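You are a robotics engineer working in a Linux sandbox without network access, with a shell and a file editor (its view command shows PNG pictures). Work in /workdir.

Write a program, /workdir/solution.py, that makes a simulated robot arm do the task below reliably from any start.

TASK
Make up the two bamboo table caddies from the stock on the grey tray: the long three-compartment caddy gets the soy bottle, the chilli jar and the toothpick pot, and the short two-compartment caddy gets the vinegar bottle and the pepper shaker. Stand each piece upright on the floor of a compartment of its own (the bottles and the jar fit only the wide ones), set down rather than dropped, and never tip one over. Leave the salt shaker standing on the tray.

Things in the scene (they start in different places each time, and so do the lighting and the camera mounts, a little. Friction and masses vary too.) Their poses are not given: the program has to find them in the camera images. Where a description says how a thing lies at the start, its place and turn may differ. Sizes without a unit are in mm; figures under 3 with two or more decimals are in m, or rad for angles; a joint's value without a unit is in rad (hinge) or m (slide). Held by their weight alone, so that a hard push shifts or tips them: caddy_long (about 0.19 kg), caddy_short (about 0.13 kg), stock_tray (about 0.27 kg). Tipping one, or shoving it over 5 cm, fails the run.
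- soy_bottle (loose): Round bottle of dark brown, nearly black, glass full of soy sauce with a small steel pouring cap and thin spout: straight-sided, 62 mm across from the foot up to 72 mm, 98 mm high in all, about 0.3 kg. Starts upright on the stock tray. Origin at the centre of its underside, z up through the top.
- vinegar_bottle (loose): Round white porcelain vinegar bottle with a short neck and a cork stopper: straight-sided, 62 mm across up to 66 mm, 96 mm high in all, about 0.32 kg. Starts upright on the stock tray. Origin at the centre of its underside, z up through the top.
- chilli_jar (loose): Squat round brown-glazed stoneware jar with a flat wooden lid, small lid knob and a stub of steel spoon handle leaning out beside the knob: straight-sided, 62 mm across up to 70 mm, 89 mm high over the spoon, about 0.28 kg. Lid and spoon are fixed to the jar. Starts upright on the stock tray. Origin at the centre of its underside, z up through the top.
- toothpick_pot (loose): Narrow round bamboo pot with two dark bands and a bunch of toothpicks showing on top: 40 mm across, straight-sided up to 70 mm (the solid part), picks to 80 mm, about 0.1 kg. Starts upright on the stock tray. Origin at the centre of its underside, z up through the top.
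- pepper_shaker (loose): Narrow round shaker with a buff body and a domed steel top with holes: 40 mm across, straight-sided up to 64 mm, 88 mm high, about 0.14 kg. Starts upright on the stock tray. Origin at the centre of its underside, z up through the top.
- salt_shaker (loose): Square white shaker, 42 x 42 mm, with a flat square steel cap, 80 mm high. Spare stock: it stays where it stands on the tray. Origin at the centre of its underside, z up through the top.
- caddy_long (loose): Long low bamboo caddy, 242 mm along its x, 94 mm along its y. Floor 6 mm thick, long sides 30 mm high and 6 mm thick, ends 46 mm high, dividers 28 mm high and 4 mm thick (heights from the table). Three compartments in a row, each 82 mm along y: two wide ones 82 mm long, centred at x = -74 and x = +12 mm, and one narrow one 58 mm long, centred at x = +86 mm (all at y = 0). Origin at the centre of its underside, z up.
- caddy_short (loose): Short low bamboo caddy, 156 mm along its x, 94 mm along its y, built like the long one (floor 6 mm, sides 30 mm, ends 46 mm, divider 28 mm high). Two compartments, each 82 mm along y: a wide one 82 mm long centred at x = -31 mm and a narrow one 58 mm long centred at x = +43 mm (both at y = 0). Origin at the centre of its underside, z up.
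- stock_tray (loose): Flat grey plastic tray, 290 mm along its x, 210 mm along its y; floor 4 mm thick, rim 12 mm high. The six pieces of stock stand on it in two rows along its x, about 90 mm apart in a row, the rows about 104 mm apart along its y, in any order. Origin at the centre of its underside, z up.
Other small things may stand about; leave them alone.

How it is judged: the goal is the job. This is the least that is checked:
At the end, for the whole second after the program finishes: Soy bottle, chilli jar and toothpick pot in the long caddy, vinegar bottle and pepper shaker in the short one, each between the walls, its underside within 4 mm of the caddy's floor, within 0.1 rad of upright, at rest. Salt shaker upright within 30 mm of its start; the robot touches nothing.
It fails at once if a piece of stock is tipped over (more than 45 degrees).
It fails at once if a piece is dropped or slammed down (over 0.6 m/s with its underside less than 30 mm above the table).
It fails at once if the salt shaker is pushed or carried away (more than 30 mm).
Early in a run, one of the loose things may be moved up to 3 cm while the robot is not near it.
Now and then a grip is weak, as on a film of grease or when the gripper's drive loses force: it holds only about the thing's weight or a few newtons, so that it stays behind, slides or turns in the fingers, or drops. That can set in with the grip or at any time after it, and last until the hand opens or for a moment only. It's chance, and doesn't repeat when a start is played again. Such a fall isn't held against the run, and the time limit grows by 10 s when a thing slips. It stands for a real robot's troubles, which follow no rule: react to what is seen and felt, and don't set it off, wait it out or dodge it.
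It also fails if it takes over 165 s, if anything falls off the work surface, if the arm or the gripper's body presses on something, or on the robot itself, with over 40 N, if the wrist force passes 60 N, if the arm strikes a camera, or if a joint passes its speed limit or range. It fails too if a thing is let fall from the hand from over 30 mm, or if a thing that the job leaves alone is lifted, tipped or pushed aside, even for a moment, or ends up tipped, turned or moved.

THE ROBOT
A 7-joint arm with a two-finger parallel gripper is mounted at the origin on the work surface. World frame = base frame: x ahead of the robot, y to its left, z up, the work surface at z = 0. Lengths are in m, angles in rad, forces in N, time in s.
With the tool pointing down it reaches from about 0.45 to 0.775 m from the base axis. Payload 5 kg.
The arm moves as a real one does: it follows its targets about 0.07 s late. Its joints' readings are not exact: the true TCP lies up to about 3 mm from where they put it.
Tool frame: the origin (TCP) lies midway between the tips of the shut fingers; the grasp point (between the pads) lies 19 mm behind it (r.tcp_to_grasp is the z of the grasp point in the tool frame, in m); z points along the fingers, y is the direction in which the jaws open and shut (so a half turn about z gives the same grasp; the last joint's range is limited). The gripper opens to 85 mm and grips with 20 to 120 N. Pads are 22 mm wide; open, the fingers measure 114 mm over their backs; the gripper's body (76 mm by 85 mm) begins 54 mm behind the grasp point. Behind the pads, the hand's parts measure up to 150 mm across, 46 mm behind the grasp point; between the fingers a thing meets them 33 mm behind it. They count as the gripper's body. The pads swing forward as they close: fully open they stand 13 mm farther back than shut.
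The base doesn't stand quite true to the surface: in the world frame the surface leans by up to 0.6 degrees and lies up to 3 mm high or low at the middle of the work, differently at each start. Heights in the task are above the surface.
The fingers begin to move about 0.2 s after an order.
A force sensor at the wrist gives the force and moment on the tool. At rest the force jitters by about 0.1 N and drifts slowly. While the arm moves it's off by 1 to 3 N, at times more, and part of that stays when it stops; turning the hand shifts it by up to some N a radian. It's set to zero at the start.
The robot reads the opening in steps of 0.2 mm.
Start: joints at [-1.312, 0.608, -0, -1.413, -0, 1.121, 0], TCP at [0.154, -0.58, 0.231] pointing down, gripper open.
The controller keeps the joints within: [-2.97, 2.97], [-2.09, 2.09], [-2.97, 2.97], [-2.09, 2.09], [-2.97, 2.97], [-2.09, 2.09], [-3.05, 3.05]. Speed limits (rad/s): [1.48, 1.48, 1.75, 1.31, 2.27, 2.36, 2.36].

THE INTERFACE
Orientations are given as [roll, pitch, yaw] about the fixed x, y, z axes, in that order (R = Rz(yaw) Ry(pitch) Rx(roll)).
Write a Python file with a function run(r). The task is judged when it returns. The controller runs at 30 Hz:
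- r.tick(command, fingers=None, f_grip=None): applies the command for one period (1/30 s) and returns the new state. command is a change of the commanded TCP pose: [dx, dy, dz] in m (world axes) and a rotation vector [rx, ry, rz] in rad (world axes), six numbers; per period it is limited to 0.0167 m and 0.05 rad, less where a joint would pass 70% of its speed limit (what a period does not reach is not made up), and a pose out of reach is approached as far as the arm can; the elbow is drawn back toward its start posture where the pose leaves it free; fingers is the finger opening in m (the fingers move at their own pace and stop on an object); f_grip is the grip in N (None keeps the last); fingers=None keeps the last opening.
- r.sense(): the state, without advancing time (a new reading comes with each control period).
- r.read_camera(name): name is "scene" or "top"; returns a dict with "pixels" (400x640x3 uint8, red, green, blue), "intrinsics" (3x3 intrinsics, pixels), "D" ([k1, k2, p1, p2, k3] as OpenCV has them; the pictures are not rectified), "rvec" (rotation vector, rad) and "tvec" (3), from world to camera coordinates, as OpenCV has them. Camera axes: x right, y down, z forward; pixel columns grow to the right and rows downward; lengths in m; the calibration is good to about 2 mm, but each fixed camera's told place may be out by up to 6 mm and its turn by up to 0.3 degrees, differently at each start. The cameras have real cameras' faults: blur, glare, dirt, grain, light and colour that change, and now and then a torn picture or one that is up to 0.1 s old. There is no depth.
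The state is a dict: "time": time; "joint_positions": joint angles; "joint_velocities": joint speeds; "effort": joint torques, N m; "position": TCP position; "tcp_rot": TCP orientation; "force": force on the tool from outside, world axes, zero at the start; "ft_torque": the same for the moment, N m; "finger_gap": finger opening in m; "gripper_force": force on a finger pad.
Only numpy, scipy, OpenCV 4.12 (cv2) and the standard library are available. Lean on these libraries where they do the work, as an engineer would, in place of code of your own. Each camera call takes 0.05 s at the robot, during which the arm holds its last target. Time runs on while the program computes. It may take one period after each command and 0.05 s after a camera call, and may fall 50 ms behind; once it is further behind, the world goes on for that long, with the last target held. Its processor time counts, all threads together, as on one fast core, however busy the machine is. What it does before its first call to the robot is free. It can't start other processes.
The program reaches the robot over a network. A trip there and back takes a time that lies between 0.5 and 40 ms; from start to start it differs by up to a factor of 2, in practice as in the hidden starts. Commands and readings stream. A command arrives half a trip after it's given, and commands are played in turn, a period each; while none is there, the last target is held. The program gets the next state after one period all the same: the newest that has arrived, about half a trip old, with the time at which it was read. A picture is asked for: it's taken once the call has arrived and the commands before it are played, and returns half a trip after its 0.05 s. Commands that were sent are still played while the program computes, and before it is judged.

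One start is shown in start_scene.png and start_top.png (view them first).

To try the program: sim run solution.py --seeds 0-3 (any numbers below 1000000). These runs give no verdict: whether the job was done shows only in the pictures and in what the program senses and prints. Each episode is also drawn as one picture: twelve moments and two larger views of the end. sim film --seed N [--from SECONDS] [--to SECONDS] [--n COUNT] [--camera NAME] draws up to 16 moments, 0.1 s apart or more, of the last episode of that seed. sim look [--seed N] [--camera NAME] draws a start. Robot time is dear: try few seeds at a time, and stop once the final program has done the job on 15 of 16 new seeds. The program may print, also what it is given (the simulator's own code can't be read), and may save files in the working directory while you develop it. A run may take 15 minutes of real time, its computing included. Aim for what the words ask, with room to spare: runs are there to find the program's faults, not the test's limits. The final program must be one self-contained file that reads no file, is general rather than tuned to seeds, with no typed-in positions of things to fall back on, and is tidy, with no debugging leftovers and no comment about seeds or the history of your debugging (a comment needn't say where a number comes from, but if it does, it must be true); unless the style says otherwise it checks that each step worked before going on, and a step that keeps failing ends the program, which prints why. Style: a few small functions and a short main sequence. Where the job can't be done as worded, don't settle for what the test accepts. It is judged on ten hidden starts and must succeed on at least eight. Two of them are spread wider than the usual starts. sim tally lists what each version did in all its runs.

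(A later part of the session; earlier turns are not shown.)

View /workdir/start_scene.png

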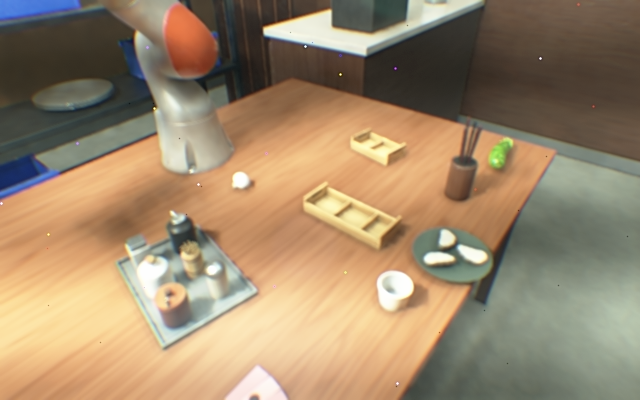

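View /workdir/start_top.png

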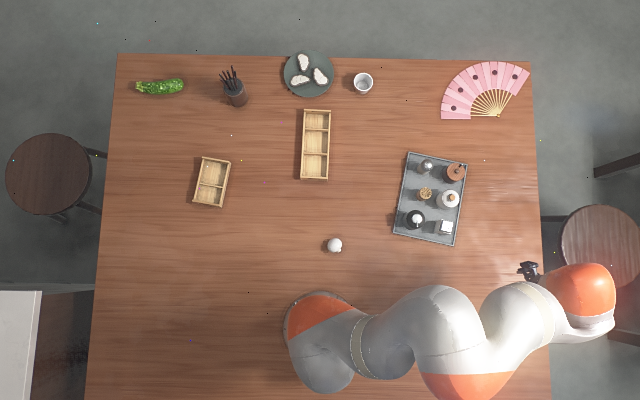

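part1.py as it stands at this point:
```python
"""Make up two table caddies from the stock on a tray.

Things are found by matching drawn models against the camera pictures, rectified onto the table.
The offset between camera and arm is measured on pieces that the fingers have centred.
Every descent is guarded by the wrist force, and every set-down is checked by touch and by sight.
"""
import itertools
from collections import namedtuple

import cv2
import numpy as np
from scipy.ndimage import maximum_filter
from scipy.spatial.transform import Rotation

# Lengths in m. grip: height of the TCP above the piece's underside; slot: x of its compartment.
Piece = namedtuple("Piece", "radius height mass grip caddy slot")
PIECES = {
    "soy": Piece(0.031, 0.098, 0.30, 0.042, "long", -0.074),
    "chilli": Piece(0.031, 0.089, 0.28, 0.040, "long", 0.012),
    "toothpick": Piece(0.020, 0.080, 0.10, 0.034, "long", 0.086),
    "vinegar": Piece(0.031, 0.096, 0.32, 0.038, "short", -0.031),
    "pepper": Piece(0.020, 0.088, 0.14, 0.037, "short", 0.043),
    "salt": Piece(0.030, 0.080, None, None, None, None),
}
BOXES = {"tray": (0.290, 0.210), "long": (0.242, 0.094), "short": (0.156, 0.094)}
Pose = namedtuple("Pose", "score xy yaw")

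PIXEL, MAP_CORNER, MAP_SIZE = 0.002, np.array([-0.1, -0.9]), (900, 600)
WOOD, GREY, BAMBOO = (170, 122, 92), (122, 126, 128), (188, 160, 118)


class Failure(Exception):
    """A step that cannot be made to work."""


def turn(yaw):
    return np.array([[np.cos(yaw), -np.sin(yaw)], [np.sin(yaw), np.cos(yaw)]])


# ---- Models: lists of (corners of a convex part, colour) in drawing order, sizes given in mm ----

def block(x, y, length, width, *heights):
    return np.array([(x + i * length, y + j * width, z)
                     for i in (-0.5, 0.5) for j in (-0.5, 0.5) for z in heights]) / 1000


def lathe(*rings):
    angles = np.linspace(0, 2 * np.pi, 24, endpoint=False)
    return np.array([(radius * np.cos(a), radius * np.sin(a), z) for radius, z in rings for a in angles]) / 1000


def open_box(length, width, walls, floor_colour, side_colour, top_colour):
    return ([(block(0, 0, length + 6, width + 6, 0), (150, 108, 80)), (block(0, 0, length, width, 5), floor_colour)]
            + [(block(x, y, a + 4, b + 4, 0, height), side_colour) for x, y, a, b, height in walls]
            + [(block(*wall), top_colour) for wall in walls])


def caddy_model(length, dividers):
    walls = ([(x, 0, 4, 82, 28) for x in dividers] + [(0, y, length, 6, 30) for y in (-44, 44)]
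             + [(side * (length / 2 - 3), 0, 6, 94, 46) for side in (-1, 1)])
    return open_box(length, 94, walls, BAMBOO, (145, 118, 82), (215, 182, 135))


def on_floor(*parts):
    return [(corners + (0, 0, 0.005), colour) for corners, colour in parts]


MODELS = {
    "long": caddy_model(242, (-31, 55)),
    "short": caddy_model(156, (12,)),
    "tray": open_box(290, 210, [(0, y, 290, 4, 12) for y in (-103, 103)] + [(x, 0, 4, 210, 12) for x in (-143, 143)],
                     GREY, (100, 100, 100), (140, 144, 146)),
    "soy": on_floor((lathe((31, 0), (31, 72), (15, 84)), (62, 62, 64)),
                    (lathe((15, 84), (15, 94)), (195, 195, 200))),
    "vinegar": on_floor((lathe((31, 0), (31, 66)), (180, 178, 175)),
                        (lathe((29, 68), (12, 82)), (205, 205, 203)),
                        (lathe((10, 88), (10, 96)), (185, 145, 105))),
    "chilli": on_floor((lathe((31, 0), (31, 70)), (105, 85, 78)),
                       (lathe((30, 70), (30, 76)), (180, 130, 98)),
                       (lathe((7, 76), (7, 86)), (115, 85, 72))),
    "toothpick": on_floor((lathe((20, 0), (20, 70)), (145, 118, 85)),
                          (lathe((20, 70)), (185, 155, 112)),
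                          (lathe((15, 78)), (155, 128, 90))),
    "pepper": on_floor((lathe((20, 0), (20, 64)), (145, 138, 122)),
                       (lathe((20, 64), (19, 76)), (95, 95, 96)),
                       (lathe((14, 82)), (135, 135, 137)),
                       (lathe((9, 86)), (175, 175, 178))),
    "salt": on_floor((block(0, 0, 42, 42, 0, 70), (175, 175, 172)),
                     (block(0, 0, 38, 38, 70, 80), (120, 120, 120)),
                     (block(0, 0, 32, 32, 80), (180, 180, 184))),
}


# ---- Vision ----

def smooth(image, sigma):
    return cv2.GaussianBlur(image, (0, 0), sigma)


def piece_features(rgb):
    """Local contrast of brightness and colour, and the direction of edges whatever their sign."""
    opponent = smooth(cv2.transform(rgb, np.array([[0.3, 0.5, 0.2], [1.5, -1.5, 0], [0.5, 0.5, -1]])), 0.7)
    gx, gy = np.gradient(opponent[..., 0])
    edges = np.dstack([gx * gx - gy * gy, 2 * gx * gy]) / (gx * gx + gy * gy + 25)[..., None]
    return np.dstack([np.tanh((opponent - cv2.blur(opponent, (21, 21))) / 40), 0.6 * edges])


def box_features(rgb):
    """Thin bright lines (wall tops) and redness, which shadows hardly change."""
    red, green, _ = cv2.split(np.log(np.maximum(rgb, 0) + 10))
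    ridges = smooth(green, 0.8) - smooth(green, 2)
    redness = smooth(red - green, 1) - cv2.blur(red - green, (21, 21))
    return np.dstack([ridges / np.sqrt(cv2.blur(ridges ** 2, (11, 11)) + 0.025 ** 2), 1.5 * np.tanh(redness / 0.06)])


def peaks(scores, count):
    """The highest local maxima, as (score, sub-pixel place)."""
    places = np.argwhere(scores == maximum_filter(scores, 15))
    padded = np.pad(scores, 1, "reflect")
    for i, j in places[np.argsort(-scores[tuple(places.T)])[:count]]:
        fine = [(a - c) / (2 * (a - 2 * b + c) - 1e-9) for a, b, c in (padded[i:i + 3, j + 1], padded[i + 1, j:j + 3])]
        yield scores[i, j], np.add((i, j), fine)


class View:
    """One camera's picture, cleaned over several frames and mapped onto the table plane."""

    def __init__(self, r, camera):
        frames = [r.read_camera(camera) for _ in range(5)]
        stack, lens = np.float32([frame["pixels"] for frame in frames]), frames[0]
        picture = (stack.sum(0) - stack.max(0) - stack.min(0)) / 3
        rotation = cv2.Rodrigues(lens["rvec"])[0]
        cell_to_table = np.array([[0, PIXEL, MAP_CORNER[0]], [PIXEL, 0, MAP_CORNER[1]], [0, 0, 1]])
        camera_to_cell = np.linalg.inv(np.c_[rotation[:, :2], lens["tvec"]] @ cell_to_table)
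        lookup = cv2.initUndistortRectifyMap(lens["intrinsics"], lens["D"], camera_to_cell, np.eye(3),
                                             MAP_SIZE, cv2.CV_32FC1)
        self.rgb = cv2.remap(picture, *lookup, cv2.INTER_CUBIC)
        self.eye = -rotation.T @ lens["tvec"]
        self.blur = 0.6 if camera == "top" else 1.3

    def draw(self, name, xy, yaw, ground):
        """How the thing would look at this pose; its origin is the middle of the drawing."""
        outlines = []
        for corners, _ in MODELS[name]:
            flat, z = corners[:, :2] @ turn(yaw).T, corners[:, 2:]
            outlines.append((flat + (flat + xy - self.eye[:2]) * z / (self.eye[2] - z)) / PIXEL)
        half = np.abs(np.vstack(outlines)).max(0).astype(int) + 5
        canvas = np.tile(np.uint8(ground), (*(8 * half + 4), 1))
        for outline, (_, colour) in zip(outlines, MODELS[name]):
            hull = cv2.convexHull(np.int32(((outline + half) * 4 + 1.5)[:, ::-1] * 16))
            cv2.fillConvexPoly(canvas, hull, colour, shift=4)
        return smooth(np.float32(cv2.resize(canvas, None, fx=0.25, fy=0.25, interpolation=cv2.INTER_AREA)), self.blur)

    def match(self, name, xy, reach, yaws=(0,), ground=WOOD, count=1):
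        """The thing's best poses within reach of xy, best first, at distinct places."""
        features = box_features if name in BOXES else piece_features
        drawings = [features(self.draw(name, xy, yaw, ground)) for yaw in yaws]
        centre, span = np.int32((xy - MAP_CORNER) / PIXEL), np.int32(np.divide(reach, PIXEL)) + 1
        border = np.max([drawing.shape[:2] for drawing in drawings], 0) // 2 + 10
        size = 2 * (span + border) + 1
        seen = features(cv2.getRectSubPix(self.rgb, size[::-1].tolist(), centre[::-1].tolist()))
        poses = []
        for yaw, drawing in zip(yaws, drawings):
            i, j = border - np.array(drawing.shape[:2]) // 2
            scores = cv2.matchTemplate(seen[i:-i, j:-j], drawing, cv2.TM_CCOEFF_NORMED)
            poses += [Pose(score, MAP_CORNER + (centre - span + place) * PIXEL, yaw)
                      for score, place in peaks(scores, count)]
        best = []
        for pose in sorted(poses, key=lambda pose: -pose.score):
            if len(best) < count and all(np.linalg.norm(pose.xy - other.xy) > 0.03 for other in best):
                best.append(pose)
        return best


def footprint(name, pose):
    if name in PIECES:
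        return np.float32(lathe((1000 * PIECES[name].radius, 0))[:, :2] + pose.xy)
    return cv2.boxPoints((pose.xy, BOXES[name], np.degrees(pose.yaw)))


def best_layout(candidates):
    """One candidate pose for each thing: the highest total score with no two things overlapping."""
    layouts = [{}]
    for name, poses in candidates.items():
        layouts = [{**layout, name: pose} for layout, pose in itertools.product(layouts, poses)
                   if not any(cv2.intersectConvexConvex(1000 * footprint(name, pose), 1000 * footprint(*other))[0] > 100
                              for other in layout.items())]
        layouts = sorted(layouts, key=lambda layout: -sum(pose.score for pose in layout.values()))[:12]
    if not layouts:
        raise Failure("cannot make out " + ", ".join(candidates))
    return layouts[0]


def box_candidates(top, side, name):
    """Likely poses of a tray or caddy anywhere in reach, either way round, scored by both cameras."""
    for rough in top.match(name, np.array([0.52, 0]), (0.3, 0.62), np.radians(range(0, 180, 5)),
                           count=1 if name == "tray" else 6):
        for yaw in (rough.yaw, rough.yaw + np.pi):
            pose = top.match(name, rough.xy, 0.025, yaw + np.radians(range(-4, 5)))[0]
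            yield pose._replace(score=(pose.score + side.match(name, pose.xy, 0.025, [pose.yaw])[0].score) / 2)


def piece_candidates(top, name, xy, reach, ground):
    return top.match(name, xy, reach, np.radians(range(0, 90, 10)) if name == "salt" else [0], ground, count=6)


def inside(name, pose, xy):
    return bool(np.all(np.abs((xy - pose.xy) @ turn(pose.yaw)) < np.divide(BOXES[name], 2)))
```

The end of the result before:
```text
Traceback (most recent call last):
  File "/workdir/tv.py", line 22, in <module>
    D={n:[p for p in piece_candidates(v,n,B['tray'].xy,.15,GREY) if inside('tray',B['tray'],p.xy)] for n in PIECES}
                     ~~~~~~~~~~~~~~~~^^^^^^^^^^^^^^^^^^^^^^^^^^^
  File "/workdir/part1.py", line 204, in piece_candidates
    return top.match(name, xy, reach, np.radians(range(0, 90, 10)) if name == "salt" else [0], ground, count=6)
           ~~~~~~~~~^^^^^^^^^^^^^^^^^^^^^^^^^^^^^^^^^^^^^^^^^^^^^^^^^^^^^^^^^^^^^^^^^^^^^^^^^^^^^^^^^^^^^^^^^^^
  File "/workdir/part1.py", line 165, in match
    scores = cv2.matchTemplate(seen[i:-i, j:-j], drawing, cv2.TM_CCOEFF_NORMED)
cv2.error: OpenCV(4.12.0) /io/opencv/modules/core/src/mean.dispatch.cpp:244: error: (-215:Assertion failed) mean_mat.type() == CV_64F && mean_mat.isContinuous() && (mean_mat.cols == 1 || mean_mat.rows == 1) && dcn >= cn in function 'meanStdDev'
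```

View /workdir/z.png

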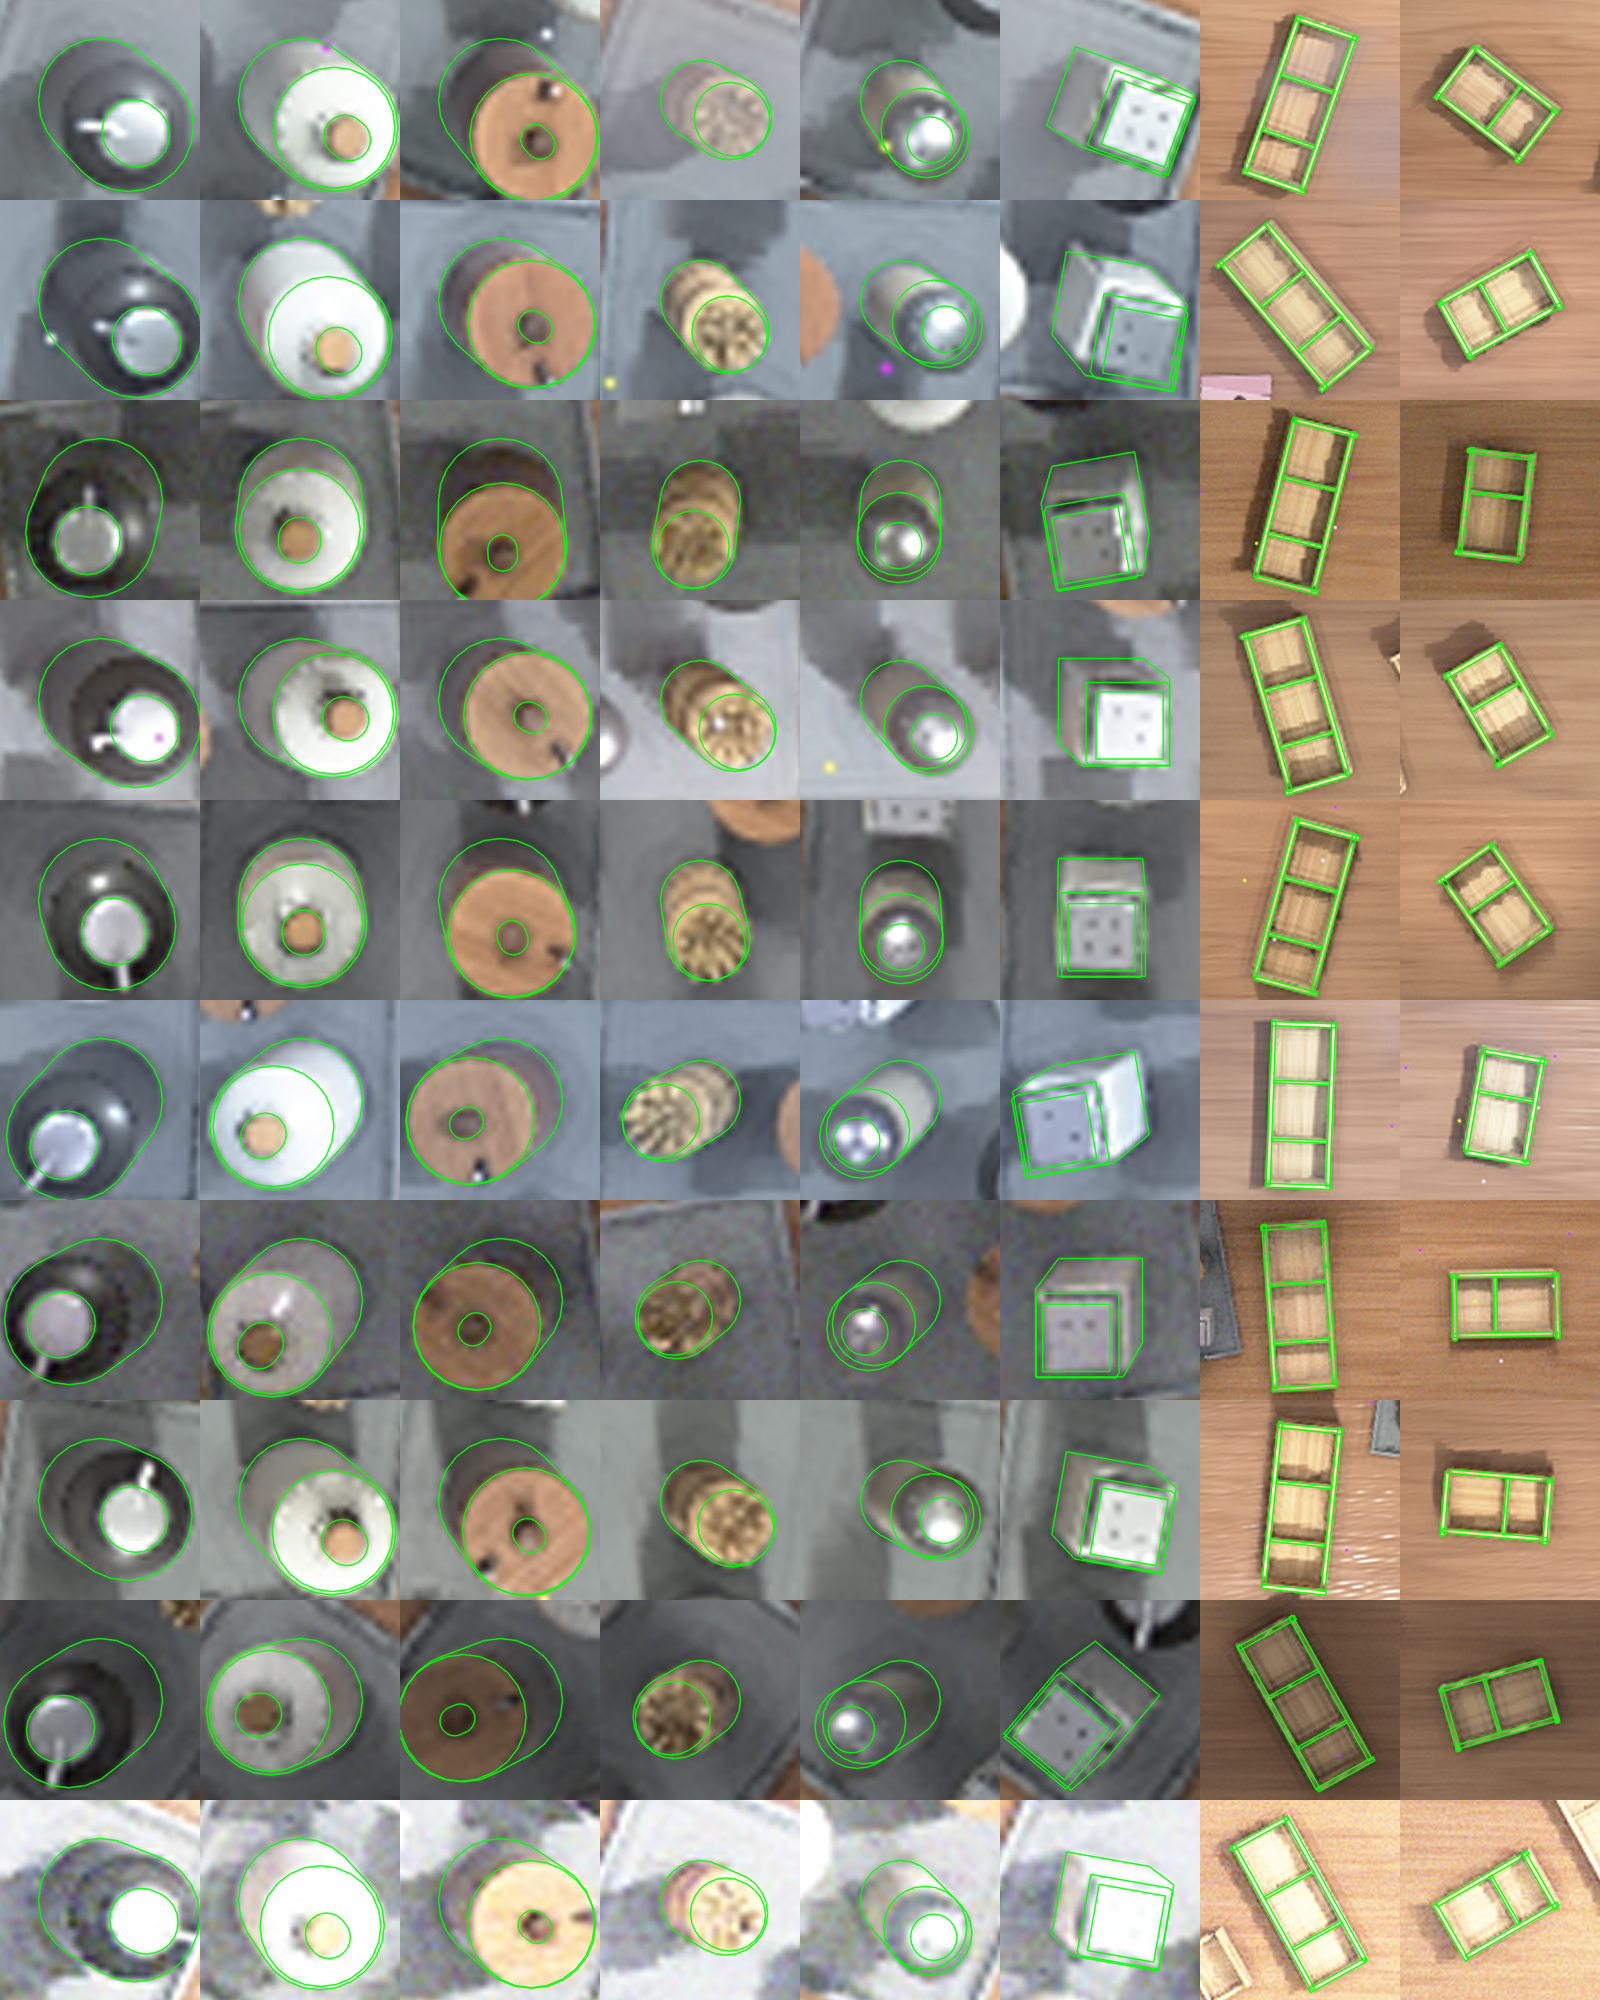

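```bash
cd /workdir; sed -i 's/np.array(\[\[0.3, 0.5, 0.2\], \[1.5, -1.5, 0\], \[0.5, 0.5, -1\]\])/np.array([[0.3, 0.5, 0.2], [1.4, -0.6, -0.8]])/' part1.py; python3 tv.py 0
```

View /workdir/z.png

```text
0 0.06 3.58 3.75 long 0.46 flip 0.036 -0.023 short 0.46 flip 0.035 0.039 soy 0.64/0.27 chi 0.64/0.18 too 0.47/0.33 vin 0.66/0.25 pep 0.45/0.26 sal 0.35/0.34 [-13.12   9.87]
1 0.04 3.51 3.69 long 0.48 flip 0.051 0.073 short 0.55 flip 0.024 0.032 soy 0.52/0.19 chi 0.63/0.30 too 0.52/0.27 vin 0.65/0.25 pep 0.37/0.25 sal 0.41/0.37 [ 10.28 -15.89]
2 0.04 3.46 3.61 long 0.45 flip 0.071 0.023 short 0.54 flip 0.041 0.043 soy 0.50/0.27 chi 0.66/0.26 too 0.63/0.00 vin 0.62/0.26 pep 0.44/0.25 sal 0.40/0.37 [-9.48  7.73]
3 0.04 3.74 3.90 long 0.50 flip 0.077 0.056 short 0.50 flip 0.047 0.028 soy 0.66/0.35 chi 0.64/0.22 too 0.54/0.24 vin 0.54/0.26 pep 0.55/0.28 sal 0.36/0.41 [4.89 3.09]
4 0.05 3.60 3.78 long 0.44 flip 0.041 -0.016 short 0.41 flip 0.032 0.043 soy 0.63/0.37 chi 0.70/0.27 too 0.58/0.00 vin 0.73/0.33 pep 0.50/0.28 sal 0.65/0.34 [-1.6  13.71]
5 0.03 3.51 3.68 long 0.52 flip 0.071 0.030 short 0.42 flip 0.036 0.051 soy 0.54/0.20 chi 0.66/0.32 too 0.49/0.30 vin 0.64/0.27 pep 0.51/0.27 sal 0.48/0.33 [ 2.44 -1.47]
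6 0.03 3.36 3.54 long 0.47 flip 0.059 0.034 short 0.39 flip 0.046 0.015 soy 0.70/0.22 chi 0.70/0.30 too 0.45/0.27 vin 0.71/0.24 pep 0.39/0.28 sal 0.54/0.30 [-0.87  7.29]
7 0.04 3.45 3.64 long 0.50 flip 0.115 0.038 short 0.48 flip 0.040 0.086 soy 0.56/0.33 chi 0.57/0.26 too 0.61/0.22 vin 0.60/0.23 pep 0.54/0.26 sal 0.41/0.35 [-5.74  9.43]
8 0.04 3.63 3.80 long 0.48 flip 0.063 0.062 short 0.50 flip 0.043 0.050 soy 0.58/0.22 chi 0.56/0.29 too 0.54/0.25 vin 0.59/0.22 pep 0.43/0.26 sal 0.44/0.37 [ 8.29 -2.33]
9 0.04 3.70 3.86 long 0.41 flip 0.045 0.052 short 0.43 flip 0.024 0.048 soy 0.57/0.24 chi 0.54/0.21 too 0.44/0.20 vin 0.45/0.23 pep 0.47/0.23 sal 0.29/0.26 [-14.16   1.39]
10 0.04 3.48 3.64 long 0.48 flip 0.071 0.037 short 0.42 flip 0.029 -0.011 soy 0.51/0.25 chi 0.71/0.22 too 0.59/0.26 vin 0.51/0.25 pep 0.49/0.27 sal 0.34/0.35 [3.38 6.38]
11 0.03 3.58 3.77 long 0.45 flip 0.049 0.044 short 0.53 flip 0.029 0.062 soy 0.44/0.16 chi 0.56/0.37 too 0.59/0.32 vin 0.59/0.27 pep 0.41/0.22 sal 0.50/0.27 [ 7.5  -7.48]
12 0.03 3.52 3.69 long 0.58 flip 0.091 0.099 short 0.60 flip 0.046 0.070 soy 0.64/0.23 chi 0.63/0.24 too 0.54/0.25 vin 0.60/0.32 pep 0.42/0.28 sal 0.54/0.33 [ 2.63 -8.02]
13 0.04 3.70 3.89 long 0.48 flip 0.084 0.048 short 0.53 flip 0.040 0.063 soy 0.63/0.38 chi 0.67/0.22 too 0.51/0.29 vin 0.60/0.23 pep 0.51/0.33 sal 0.38/0.43 [-7.45 -2.66]
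14 0.05 3.78 3.98 long 0.41 flip 0.062 0.057 short 0.44 flip 0.060 0.052 soy 0.60/0.22 chi 0.68/0.23 too 0.50/0.24 vin 0.72/0.31 pep 0.52/0.29 sal 0.59/0.40 [-4.79  0.41]
15 0.03 3.00 3.14 long 0.56 flip 0.086 0.034 short 0.53 flip 0.047 0.034 soy 0.71/0.34 chi 0.64/0.29 too 0.48/0.25 vin 0.60/0.26 pep 0.60/0.28 sal 0.44/0.39 [ 0.88 -0.33]
16 0.03 2.62 2.75 long 0.67 flip 0.069 0.085 short 0.60 flip 0.064 0.075 soy 0.62/0.24 chi 0.70/0.29 too 0.55/0.30 vin 0.70/0.24 pep 0.54/0.24 sal 0.62/0.30 [ 6.88 11.67]
17 0.03 2.66 2.80 long 0.41 flip 0.075 0.026 short 0.45 flip 0.068 0.039 soy 0.56/0.23 chi 0.70/0.25 too 0.61/0.29 vin 0.73/0.32 pep 0.57/0.27 sal 0.57/0.29 [ 7.79 -1.58]
18 0.03 2.65 2.80 long 0.49 flip 0.048 0.060 short 0.56 flip 0.041 0.069 soy 0.49/0.24 chi 0.61/0.26 too 0.54/0.26 vin 0.71/0.28 pep 0.48/0.31 sal 0.36/0.32 [7.58 1.32]
19 0.03 2.47 2.60 long 0.55 flip 0.089 0.056 short 0.50 flip 0.064 0.046 soy 0.58/0.23 chi 0.70/0.25 too 0.55/0.27 vin 0.74/0.28 pep 0.43/0.28 sal 0.66/0.37 [-7.49 -8.03]
```

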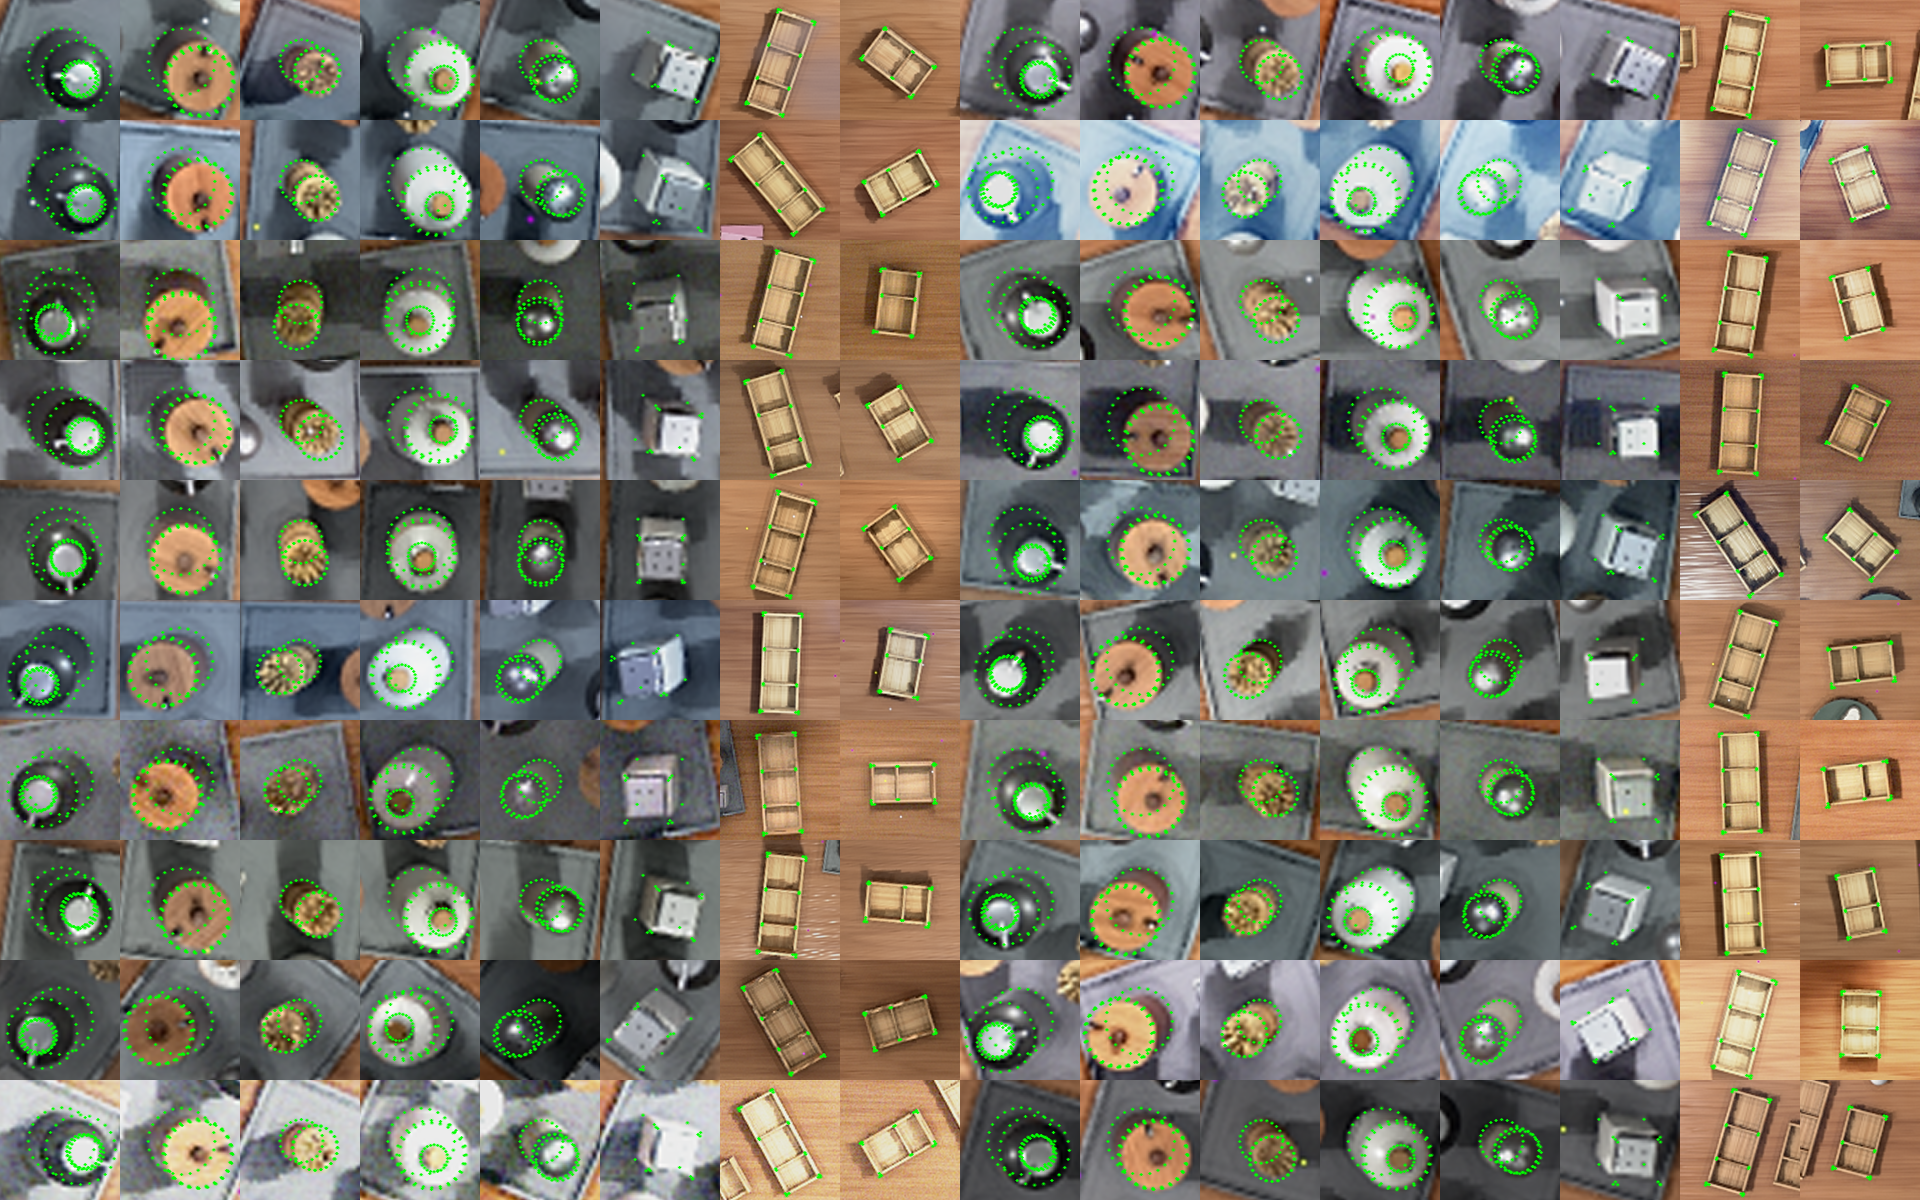

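```bash
cd /workdir; sed -i 's|score=(pose.score + side.match(name, pose.xy, 0.025, \[pose.yaw\])\[0\].score) / 2|score=(2 * pose.score + side.match(name, pose.xy, 0.025, [pose.yaw])[0].score) / 3|' part1.py
cat > part2.py <<'E'


class Scene:
    """Where things are, as the top camera sees them, and how to turn that into arm coordinates."""

    def __init__(self, r):
        top, side = View(r, "top"), View(r, "scene")
        self.poses = best_layout({name: list(box_candidates(top, side, name)) for name in BOXES})
        tray = self.poses["tray"]
        self.poses.update(best_layout({name: [pose for pose in piece_candidates(top, name, tray.xy, 0.15, GREY)
                                              if inside("tray", tray, pose.xy)] for name in PIECES}))
        self.offsets = []

    def update(self, top, names):
        for name in set(names) & set(BOXES):
            _, xy, yaw = self.poses[name]
            _, xy, yaw = top.match(name, xy, 0.04, yaw + np.radians(range(-20, 21, 4)))[0]
            self.poses[name] = top.match(name, xy, 0.01, yaw + np.radians(np.arange(-2, 2.1, 0.5)))[0]
        self.poses.update(best_layout({
            name: piece_candidates(top, name, self.poses[name].xy, 0.045, self.ground(self.poses[name].xy))
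            for name in PIECES if name in names}))

    def box_at(self, xy):
        return next((name for name in BOXES if inside(name, self.poses[name], xy)), None)

    def ground(self, xy):
        return {"tray": GREY, None: WOOD}.get(self.box_at(xy), BAMBOO)

    def to_arm(self, xy):
        if not self.offsets:
            return xy
        places, offsets = np.swapaxes(self.offsets, 0, 1)
        return xy + np.average(offsets, 0, 1 / (((places - xy) ** 2).sum(1) + 0.15 ** 2))

    def slot(self, name):
        caddy = self.poses[PIECES[name].caddy]
        return caddy.xy + turn(caddy.yaw) @ (PIECES[name].slot, 0)

    def finger_room(self, name, xy, jaw):
        """The gap between the open fingers at xy, spread along the direction jaw, and the other pieces."""
        gaps = []
        for other in set(PIECES) - {name}:
            along, across = np.abs((self.poses[other].xy - xy) @ turn(jaw))
            gaps.append(np.hypot(max(along - 0.06, 0), max(across - 0.012, 0)) - PIECES[other].radius)
        return min(gaps)


# ---- Motion ----

def wrap(angle, period=2 * np.pi):
    return (angle + period / 2) % period - period / 2


def bearing(xy):
    return np.arctan2(xy[1], xy[0])


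class Arm:
    def __init__(self, r):
        self.r, self.state = r, r.sense()

    @property
    def xy(self):
        return self.state["position"][:2]

    @property
    def z(self):
        return self.state["position"][2]

    def wait(self, ticks, **gripper):
        """Hold still; returns the mean wrist force."""
        forces = []
        for _ in range(ticks):
            self.state = self.r.tick(np.zeros(6), **gripper)
            forces.append(self.state["force"])
        return np.mean(forces, 0)

    def move(self, xy, z, jaw=None, speed=0.45, tolerance=0.001, stop=None):
        """Servo the downward tool along an arc round the base. False if stop() ends the move early."""
        twist = wrap(self.state["tcp_rot"][2] - bearing(self.xy))
        if jaw is not None:
            twist = wrap(jaw + np.pi / 2 - bearing(xy) - 0.3 * twist, np.pi) + 0.3 * twist
        for tick in range(450):
            if stop and stop():
                return False
            radius, angle = np.linalg.norm(self.xy), bearing(self.xy)
            swing = wrap(bearing(xy) - angle)
            error = np.r_[turn(angle) @ (np.linalg.norm(xy) - radius, radius * swing), z - self.z]
            yaw = self.state["tcp_rot"][2]
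            spin = twist - wrap(yaw - angle)
            if np.linalg.norm(error) < tolerance and abs(spin) < 20 * tolerance:
                return True
            seconds = max(np.linalg.norm(error) / min(speed, 0.04 * (tick + 1)),
                          abs(spin) / min(1.2, 0.15 * (tick + 1)), abs(swing) / 0.9, 0.25)
            level = Rotation.from_euler("xyz", (np.pi, 0, yaw)) * Rotation.from_euler("xyz", self.state["tcp_rot"]).inv()
            self.state = self.r.tick(np.r_[error, 0, 0, spin + swing] / (30 * seconds)
                                     + np.r_[0, 0, 0, 0.1 * level.as_rotvec()])
        raise Failure(f"the arm cannot reach {np.round(xy, 3)}")

    def lower(self, xy, z, speed):
        """Go down to z; True if something is touched on the way."""
        free = self.wait(3)[2]
        touched = not self.move(xy, z, speed=speed, stop=lambda: self.state["force"][2] - free > TOUCH)
        if touched:
            self.state = self.r.tick([0, 0, 0.08 * speed, 0, 0, 0])
        return touched

    def fingers(self, opening, force=None):
        """Move the fingers and wait until they stand still; returns the gap."""
        self.wait(9, fingers=opening, f_grip=force)
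        for _ in range(20):
            gap = self.state["finger_gap"]
            self.wait(3)
            if abs(self.state["finger_gap"] - gap) < 0.0003:
                break
        return self.state["finger_gap"]


TOUCH, TRAVEL = 4.0, 0.135
JAWS = np.radians(range(0, 180, 5))


def look(arm, scene, boxes, toward):
    names = [name for name, pose in scene.poses.items() if scene.box_at(pose.xy) in boxes]
    corners = np.vstack([footprint(name, scene.poses[name]) for name in names])
    def cost(angle):
        aside = (corners @ turn(angle))[:, 1] - 0.12 * np.sin(angle)
        return 100 * max(0.19 - np.abs(aside).min(), 0) + abs(angle - bearing(arm.xy)) + 1.2 * abs(angle - bearing(toward))
    arm.move(turn(min(np.arange(-1.6, 1.61, 0.05), key=cost)) @ (0.55, 0), TRAVEL + 0.01, tolerance=0.01)
    scene.update(View(arm.r, "top"), names)


def grasp(arm, name, xy, jaw, force):
    piece = PIECES[name]
    arm.wait(1, fingers=min(2 * piece.radius + 0.035, 0.085))
    arm.move(xy, TRAVEL, jaw)
    if arm.lower(xy, 0.004 + piece.grip, 0.06):
        print("bump", name, arm.z)
        return False
    gap = arm.fingers(0, force)
    print("gap", name, gap)
    return abs(gap - 2 * piece.radius) < 0.004


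def release(arm, name):
    arm.fingers(2 * PIECES[name].radius + 0.02)
    arm.move(arm.xy, TRAVEL, speed=0.25, tolerance=0.005)


def run(r):
    arm, scene = Arm(r), Scene(r)
    name = "toothpick"
    look(arm, scene, ["tray"], scene.poses[name].xy)
    xy = scene.poses[name].xy
    room = lambda jaw: min(scene.finger_room(name, xy, j) for j in (jaw, jaw + np.pi / 2))
    jaw = max(JAWS, key=room)
    print("room", room(jaw))
    for j in (jaw, jaw + np.pi / 2):
        grasp(arm, name, xy, j, 20)
        release(arm, name)
    look(arm, scene, ["tray"], xy)
    scene.offsets.append((xy, xy - scene.poses[name].xy))
    print("offset", scene.offsets[-1][1] * 1000, arm.state["time"])
    todo = [name for name in PIECES if PIECES[name].caddy]
    while todo:
        name = max(todo, key=lambda n: max(scene.finger_room(n, scene.poses[n].xy, j) for j in JAWS))
        todo.remove(name)
        piece = PIECES[name]
        look(arm, scene, ["tray", piece.caddy], scene.poses[name].xy)
        xy = scene.poses[name].xy
        jaw = max(JAWS, key=lambda j: scene.finger_room(name, xy, j))
        print(name, "room", scene.finger_room(name, xy, jaw))
        if not grasp(arm, name, scene.to_arm(xy), jaw, 60):
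            release(arm, name)
            continue
        arm.move(arm.xy, 0.12 + piece.grip, speed=0.2, tolerance=0.004)
        slot = scene.slot(name)
        goal = scene.to_arm(slot)
        arm.move(goal, 0.12 + piece.grip, scene.poses[piece.caddy].yaw + np.pi / 2, speed=0.35)
        arm.lower(goal, 0.055 + piece.grip, 0.12) or arm.lower(goal, piece.grip - 0.012, 0.02)
        arm.wait(3)
        print("down at", arm.z - piece.grip - 0.006)
        release(arm, name)
        scene.poses[name] = Pose(0, slot, 0)
        look(arm, scene, [piece.caddy], xy)
        print("seen", scene.poses[name].score, "err", (scene.poses[name].xy - scene.slot(name)) @ turn(scene.poses[piece.caddy].yaw) * 1000, "offset", (goal - scene.poses[name].xy) * 1000, arm.state["time"])
E
cat > wrap.py <<'E'


_run = run
def run(r):
    import pickle, os
    np.set_printoptions(precision=1, suppress=True)
    log, pics = [], []
    class W:
        tcp_to_grasp = r.tcp_to_grasp
        def sense(s): return r.sense()
        def tick(s, c, **k):
            st = r.tick(c, **k); log.append(st); return st
        def read_camera(s, n):
            f = r.read_camera(n); pics.append((r.sense()['time'], n, f)); return f
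    try: _run(W())
    finally:
        os.makedirs('logs', exist_ok=True)
        n = 'logs/c%d.pkl' % (abs(pics[0][2]['tvec'][0]) * 1e8)
        pickle.dump((log, pics), open(n, 'wb')); print('FILE', n)
E
cat > go.sh <<'E'
sim run dev.py --seeds $1 > out.txt; cat out.txt | grep -v FILE; cat out.txt >> all_out.txt
awk '/^seed [0-9]+:/{s=$2; gsub(":","",s)} /FILE/{print "mv "$NF" logs/s"s".pkl"}' out.txt | sh
E
cat > plot.py <<'E'
import pickle,sys,numpy as np,cv2
log,_=pickle.load(open(f'logs/s{sys.argv[1]}.pkl','rb'))
a,b=(float(sys.argv[2]),float(sys.argv[3])) if len(sys.argv)>2 else (0,log[-1]['time'])
log=[s for s in log if a<=s['time']<=b]; t=np.array([s['time'] for s in log]); ims=[]
for n,f in [('z',lambda s:[s['position'][2]]),('xy',lambda s:s['position'][:2]),('force',lambda s:s['force']),('torque',lambda s:s['ft_torque']),('gap',lambda s:[s['finger_gap']]),('grip',lambda s:[s['gripper_force']])]:
    v=np.array([f(s) for s in log]); H=340 if n=='force' else 170; im=np.full((H,1800,3),255,np.uint8); lo,hi=v.min(),v.max()+1e-9
    for g in np.arange(np.ceil(a),b,5 if b-a>30 else 1):
        x=int((g-a)/(b-a)*1800); cv2.line(im,(x,0),(x,H),(225,)*3); cv2.putText(im,'%d'%g,(x,H-3),0,.35,(0,0,0))
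    y=int(H-10-(0-lo)/(hi-lo)*(H-20)); cv2.line(im,(0,y),(1800,y),(190,)*3)
    for k in range(v.shape[1]): cv2.polylines(im,[np.int32(np.c_[(t-a)/(b-a)*1800,H-10-(v[:,k]-lo)/(hi-lo)*(H-20)])],False,[(0,0,255),(0,160,0),(255,0,0)][k])
    cv2.putText(im,'%s %.4f..%.4f'%(n,lo,hi),(5,15),0,.5,(0,0,0)); ims.append(im)
cv2.imwrite('p.png',np.vstack(ims))
E
cat part1.py part2.py wrap.py > dev.py; time sh go.sh 0-1; python3 plot.py 0
```

View /workdir/p.png

```text
seed 0: stopped at 30.13 s: the force at the wrist passed 60 N (30.13 s, 4.29 s of it while the program computed)
  peaks (forces smoothed over 0.04 s; joint_speed as a share of its limit): {'wrist_N': 63.7, 'joint_speed': 0.57}
  printed:
    room 0.021990674864357726
    gap toothpick 0.039578
    gap toothpick 0.039578
    offset [-3.9 -2.3] 18.5417
    chilli room 0.028812159550645283
    gap chilli 0.060676
seed 1: ran (101.63 s, 5.93 s of it while the program computed)
  peaks (forces smoothed over 0.04 s; joint_speed as a share of its limit): {'wrist_N': 59.18, 'joint_speed': 0.52}
  printed:
    room 0.007547797638795657
    gap toothpick 0.038346
    gap toothpick 0.039424
    offset [  9.4 -11.4] 18.7167
    chilli room 0.02847429893711732
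    gap chilli 0.060522
    down at -0.00015186743591241204
    seen 0.4256573 err [8.8 3.5] offset [  4.6 -19.9] 34.7833
    pepper room 0.04824518840285977
    gap pepper 0.039424
    down at 0.0005120784689767715
    seen 0.45417538 err [1.9 3.4] offset [  5.5 -11.4] 50.1667
    toothpick room 0.025619308005381203
    gap toothpick 0.038654
    down at -0.0001767883213258884
    seen 0.20282812 err [ 8.7 47.9] offset [ 32.7 -53.1] 66.2667
    soy room 0.04429099606968859
    gap soy 0.060368
    down at 0.0017126636137632083
    seen 0.5759407 err [7.9 1.7] offset [  4.  -17.2] 84.0
    vinegar room 0.04079587304550911
    gap vinegar 0.060214000000000004
    down at 0.0023247039040574773
    seen 0.56890255 err [0.2 2.9] offset [  6.8 -12.6] 99.7833
seed 0 drawn, picture: /workdir/pics/film_26_0.png
seed 1 drawn, picture: /workdir/pics/film_26_1.png
2 run

real	1m35.709s
user	0m0.025s
sys	0m0.021s
```

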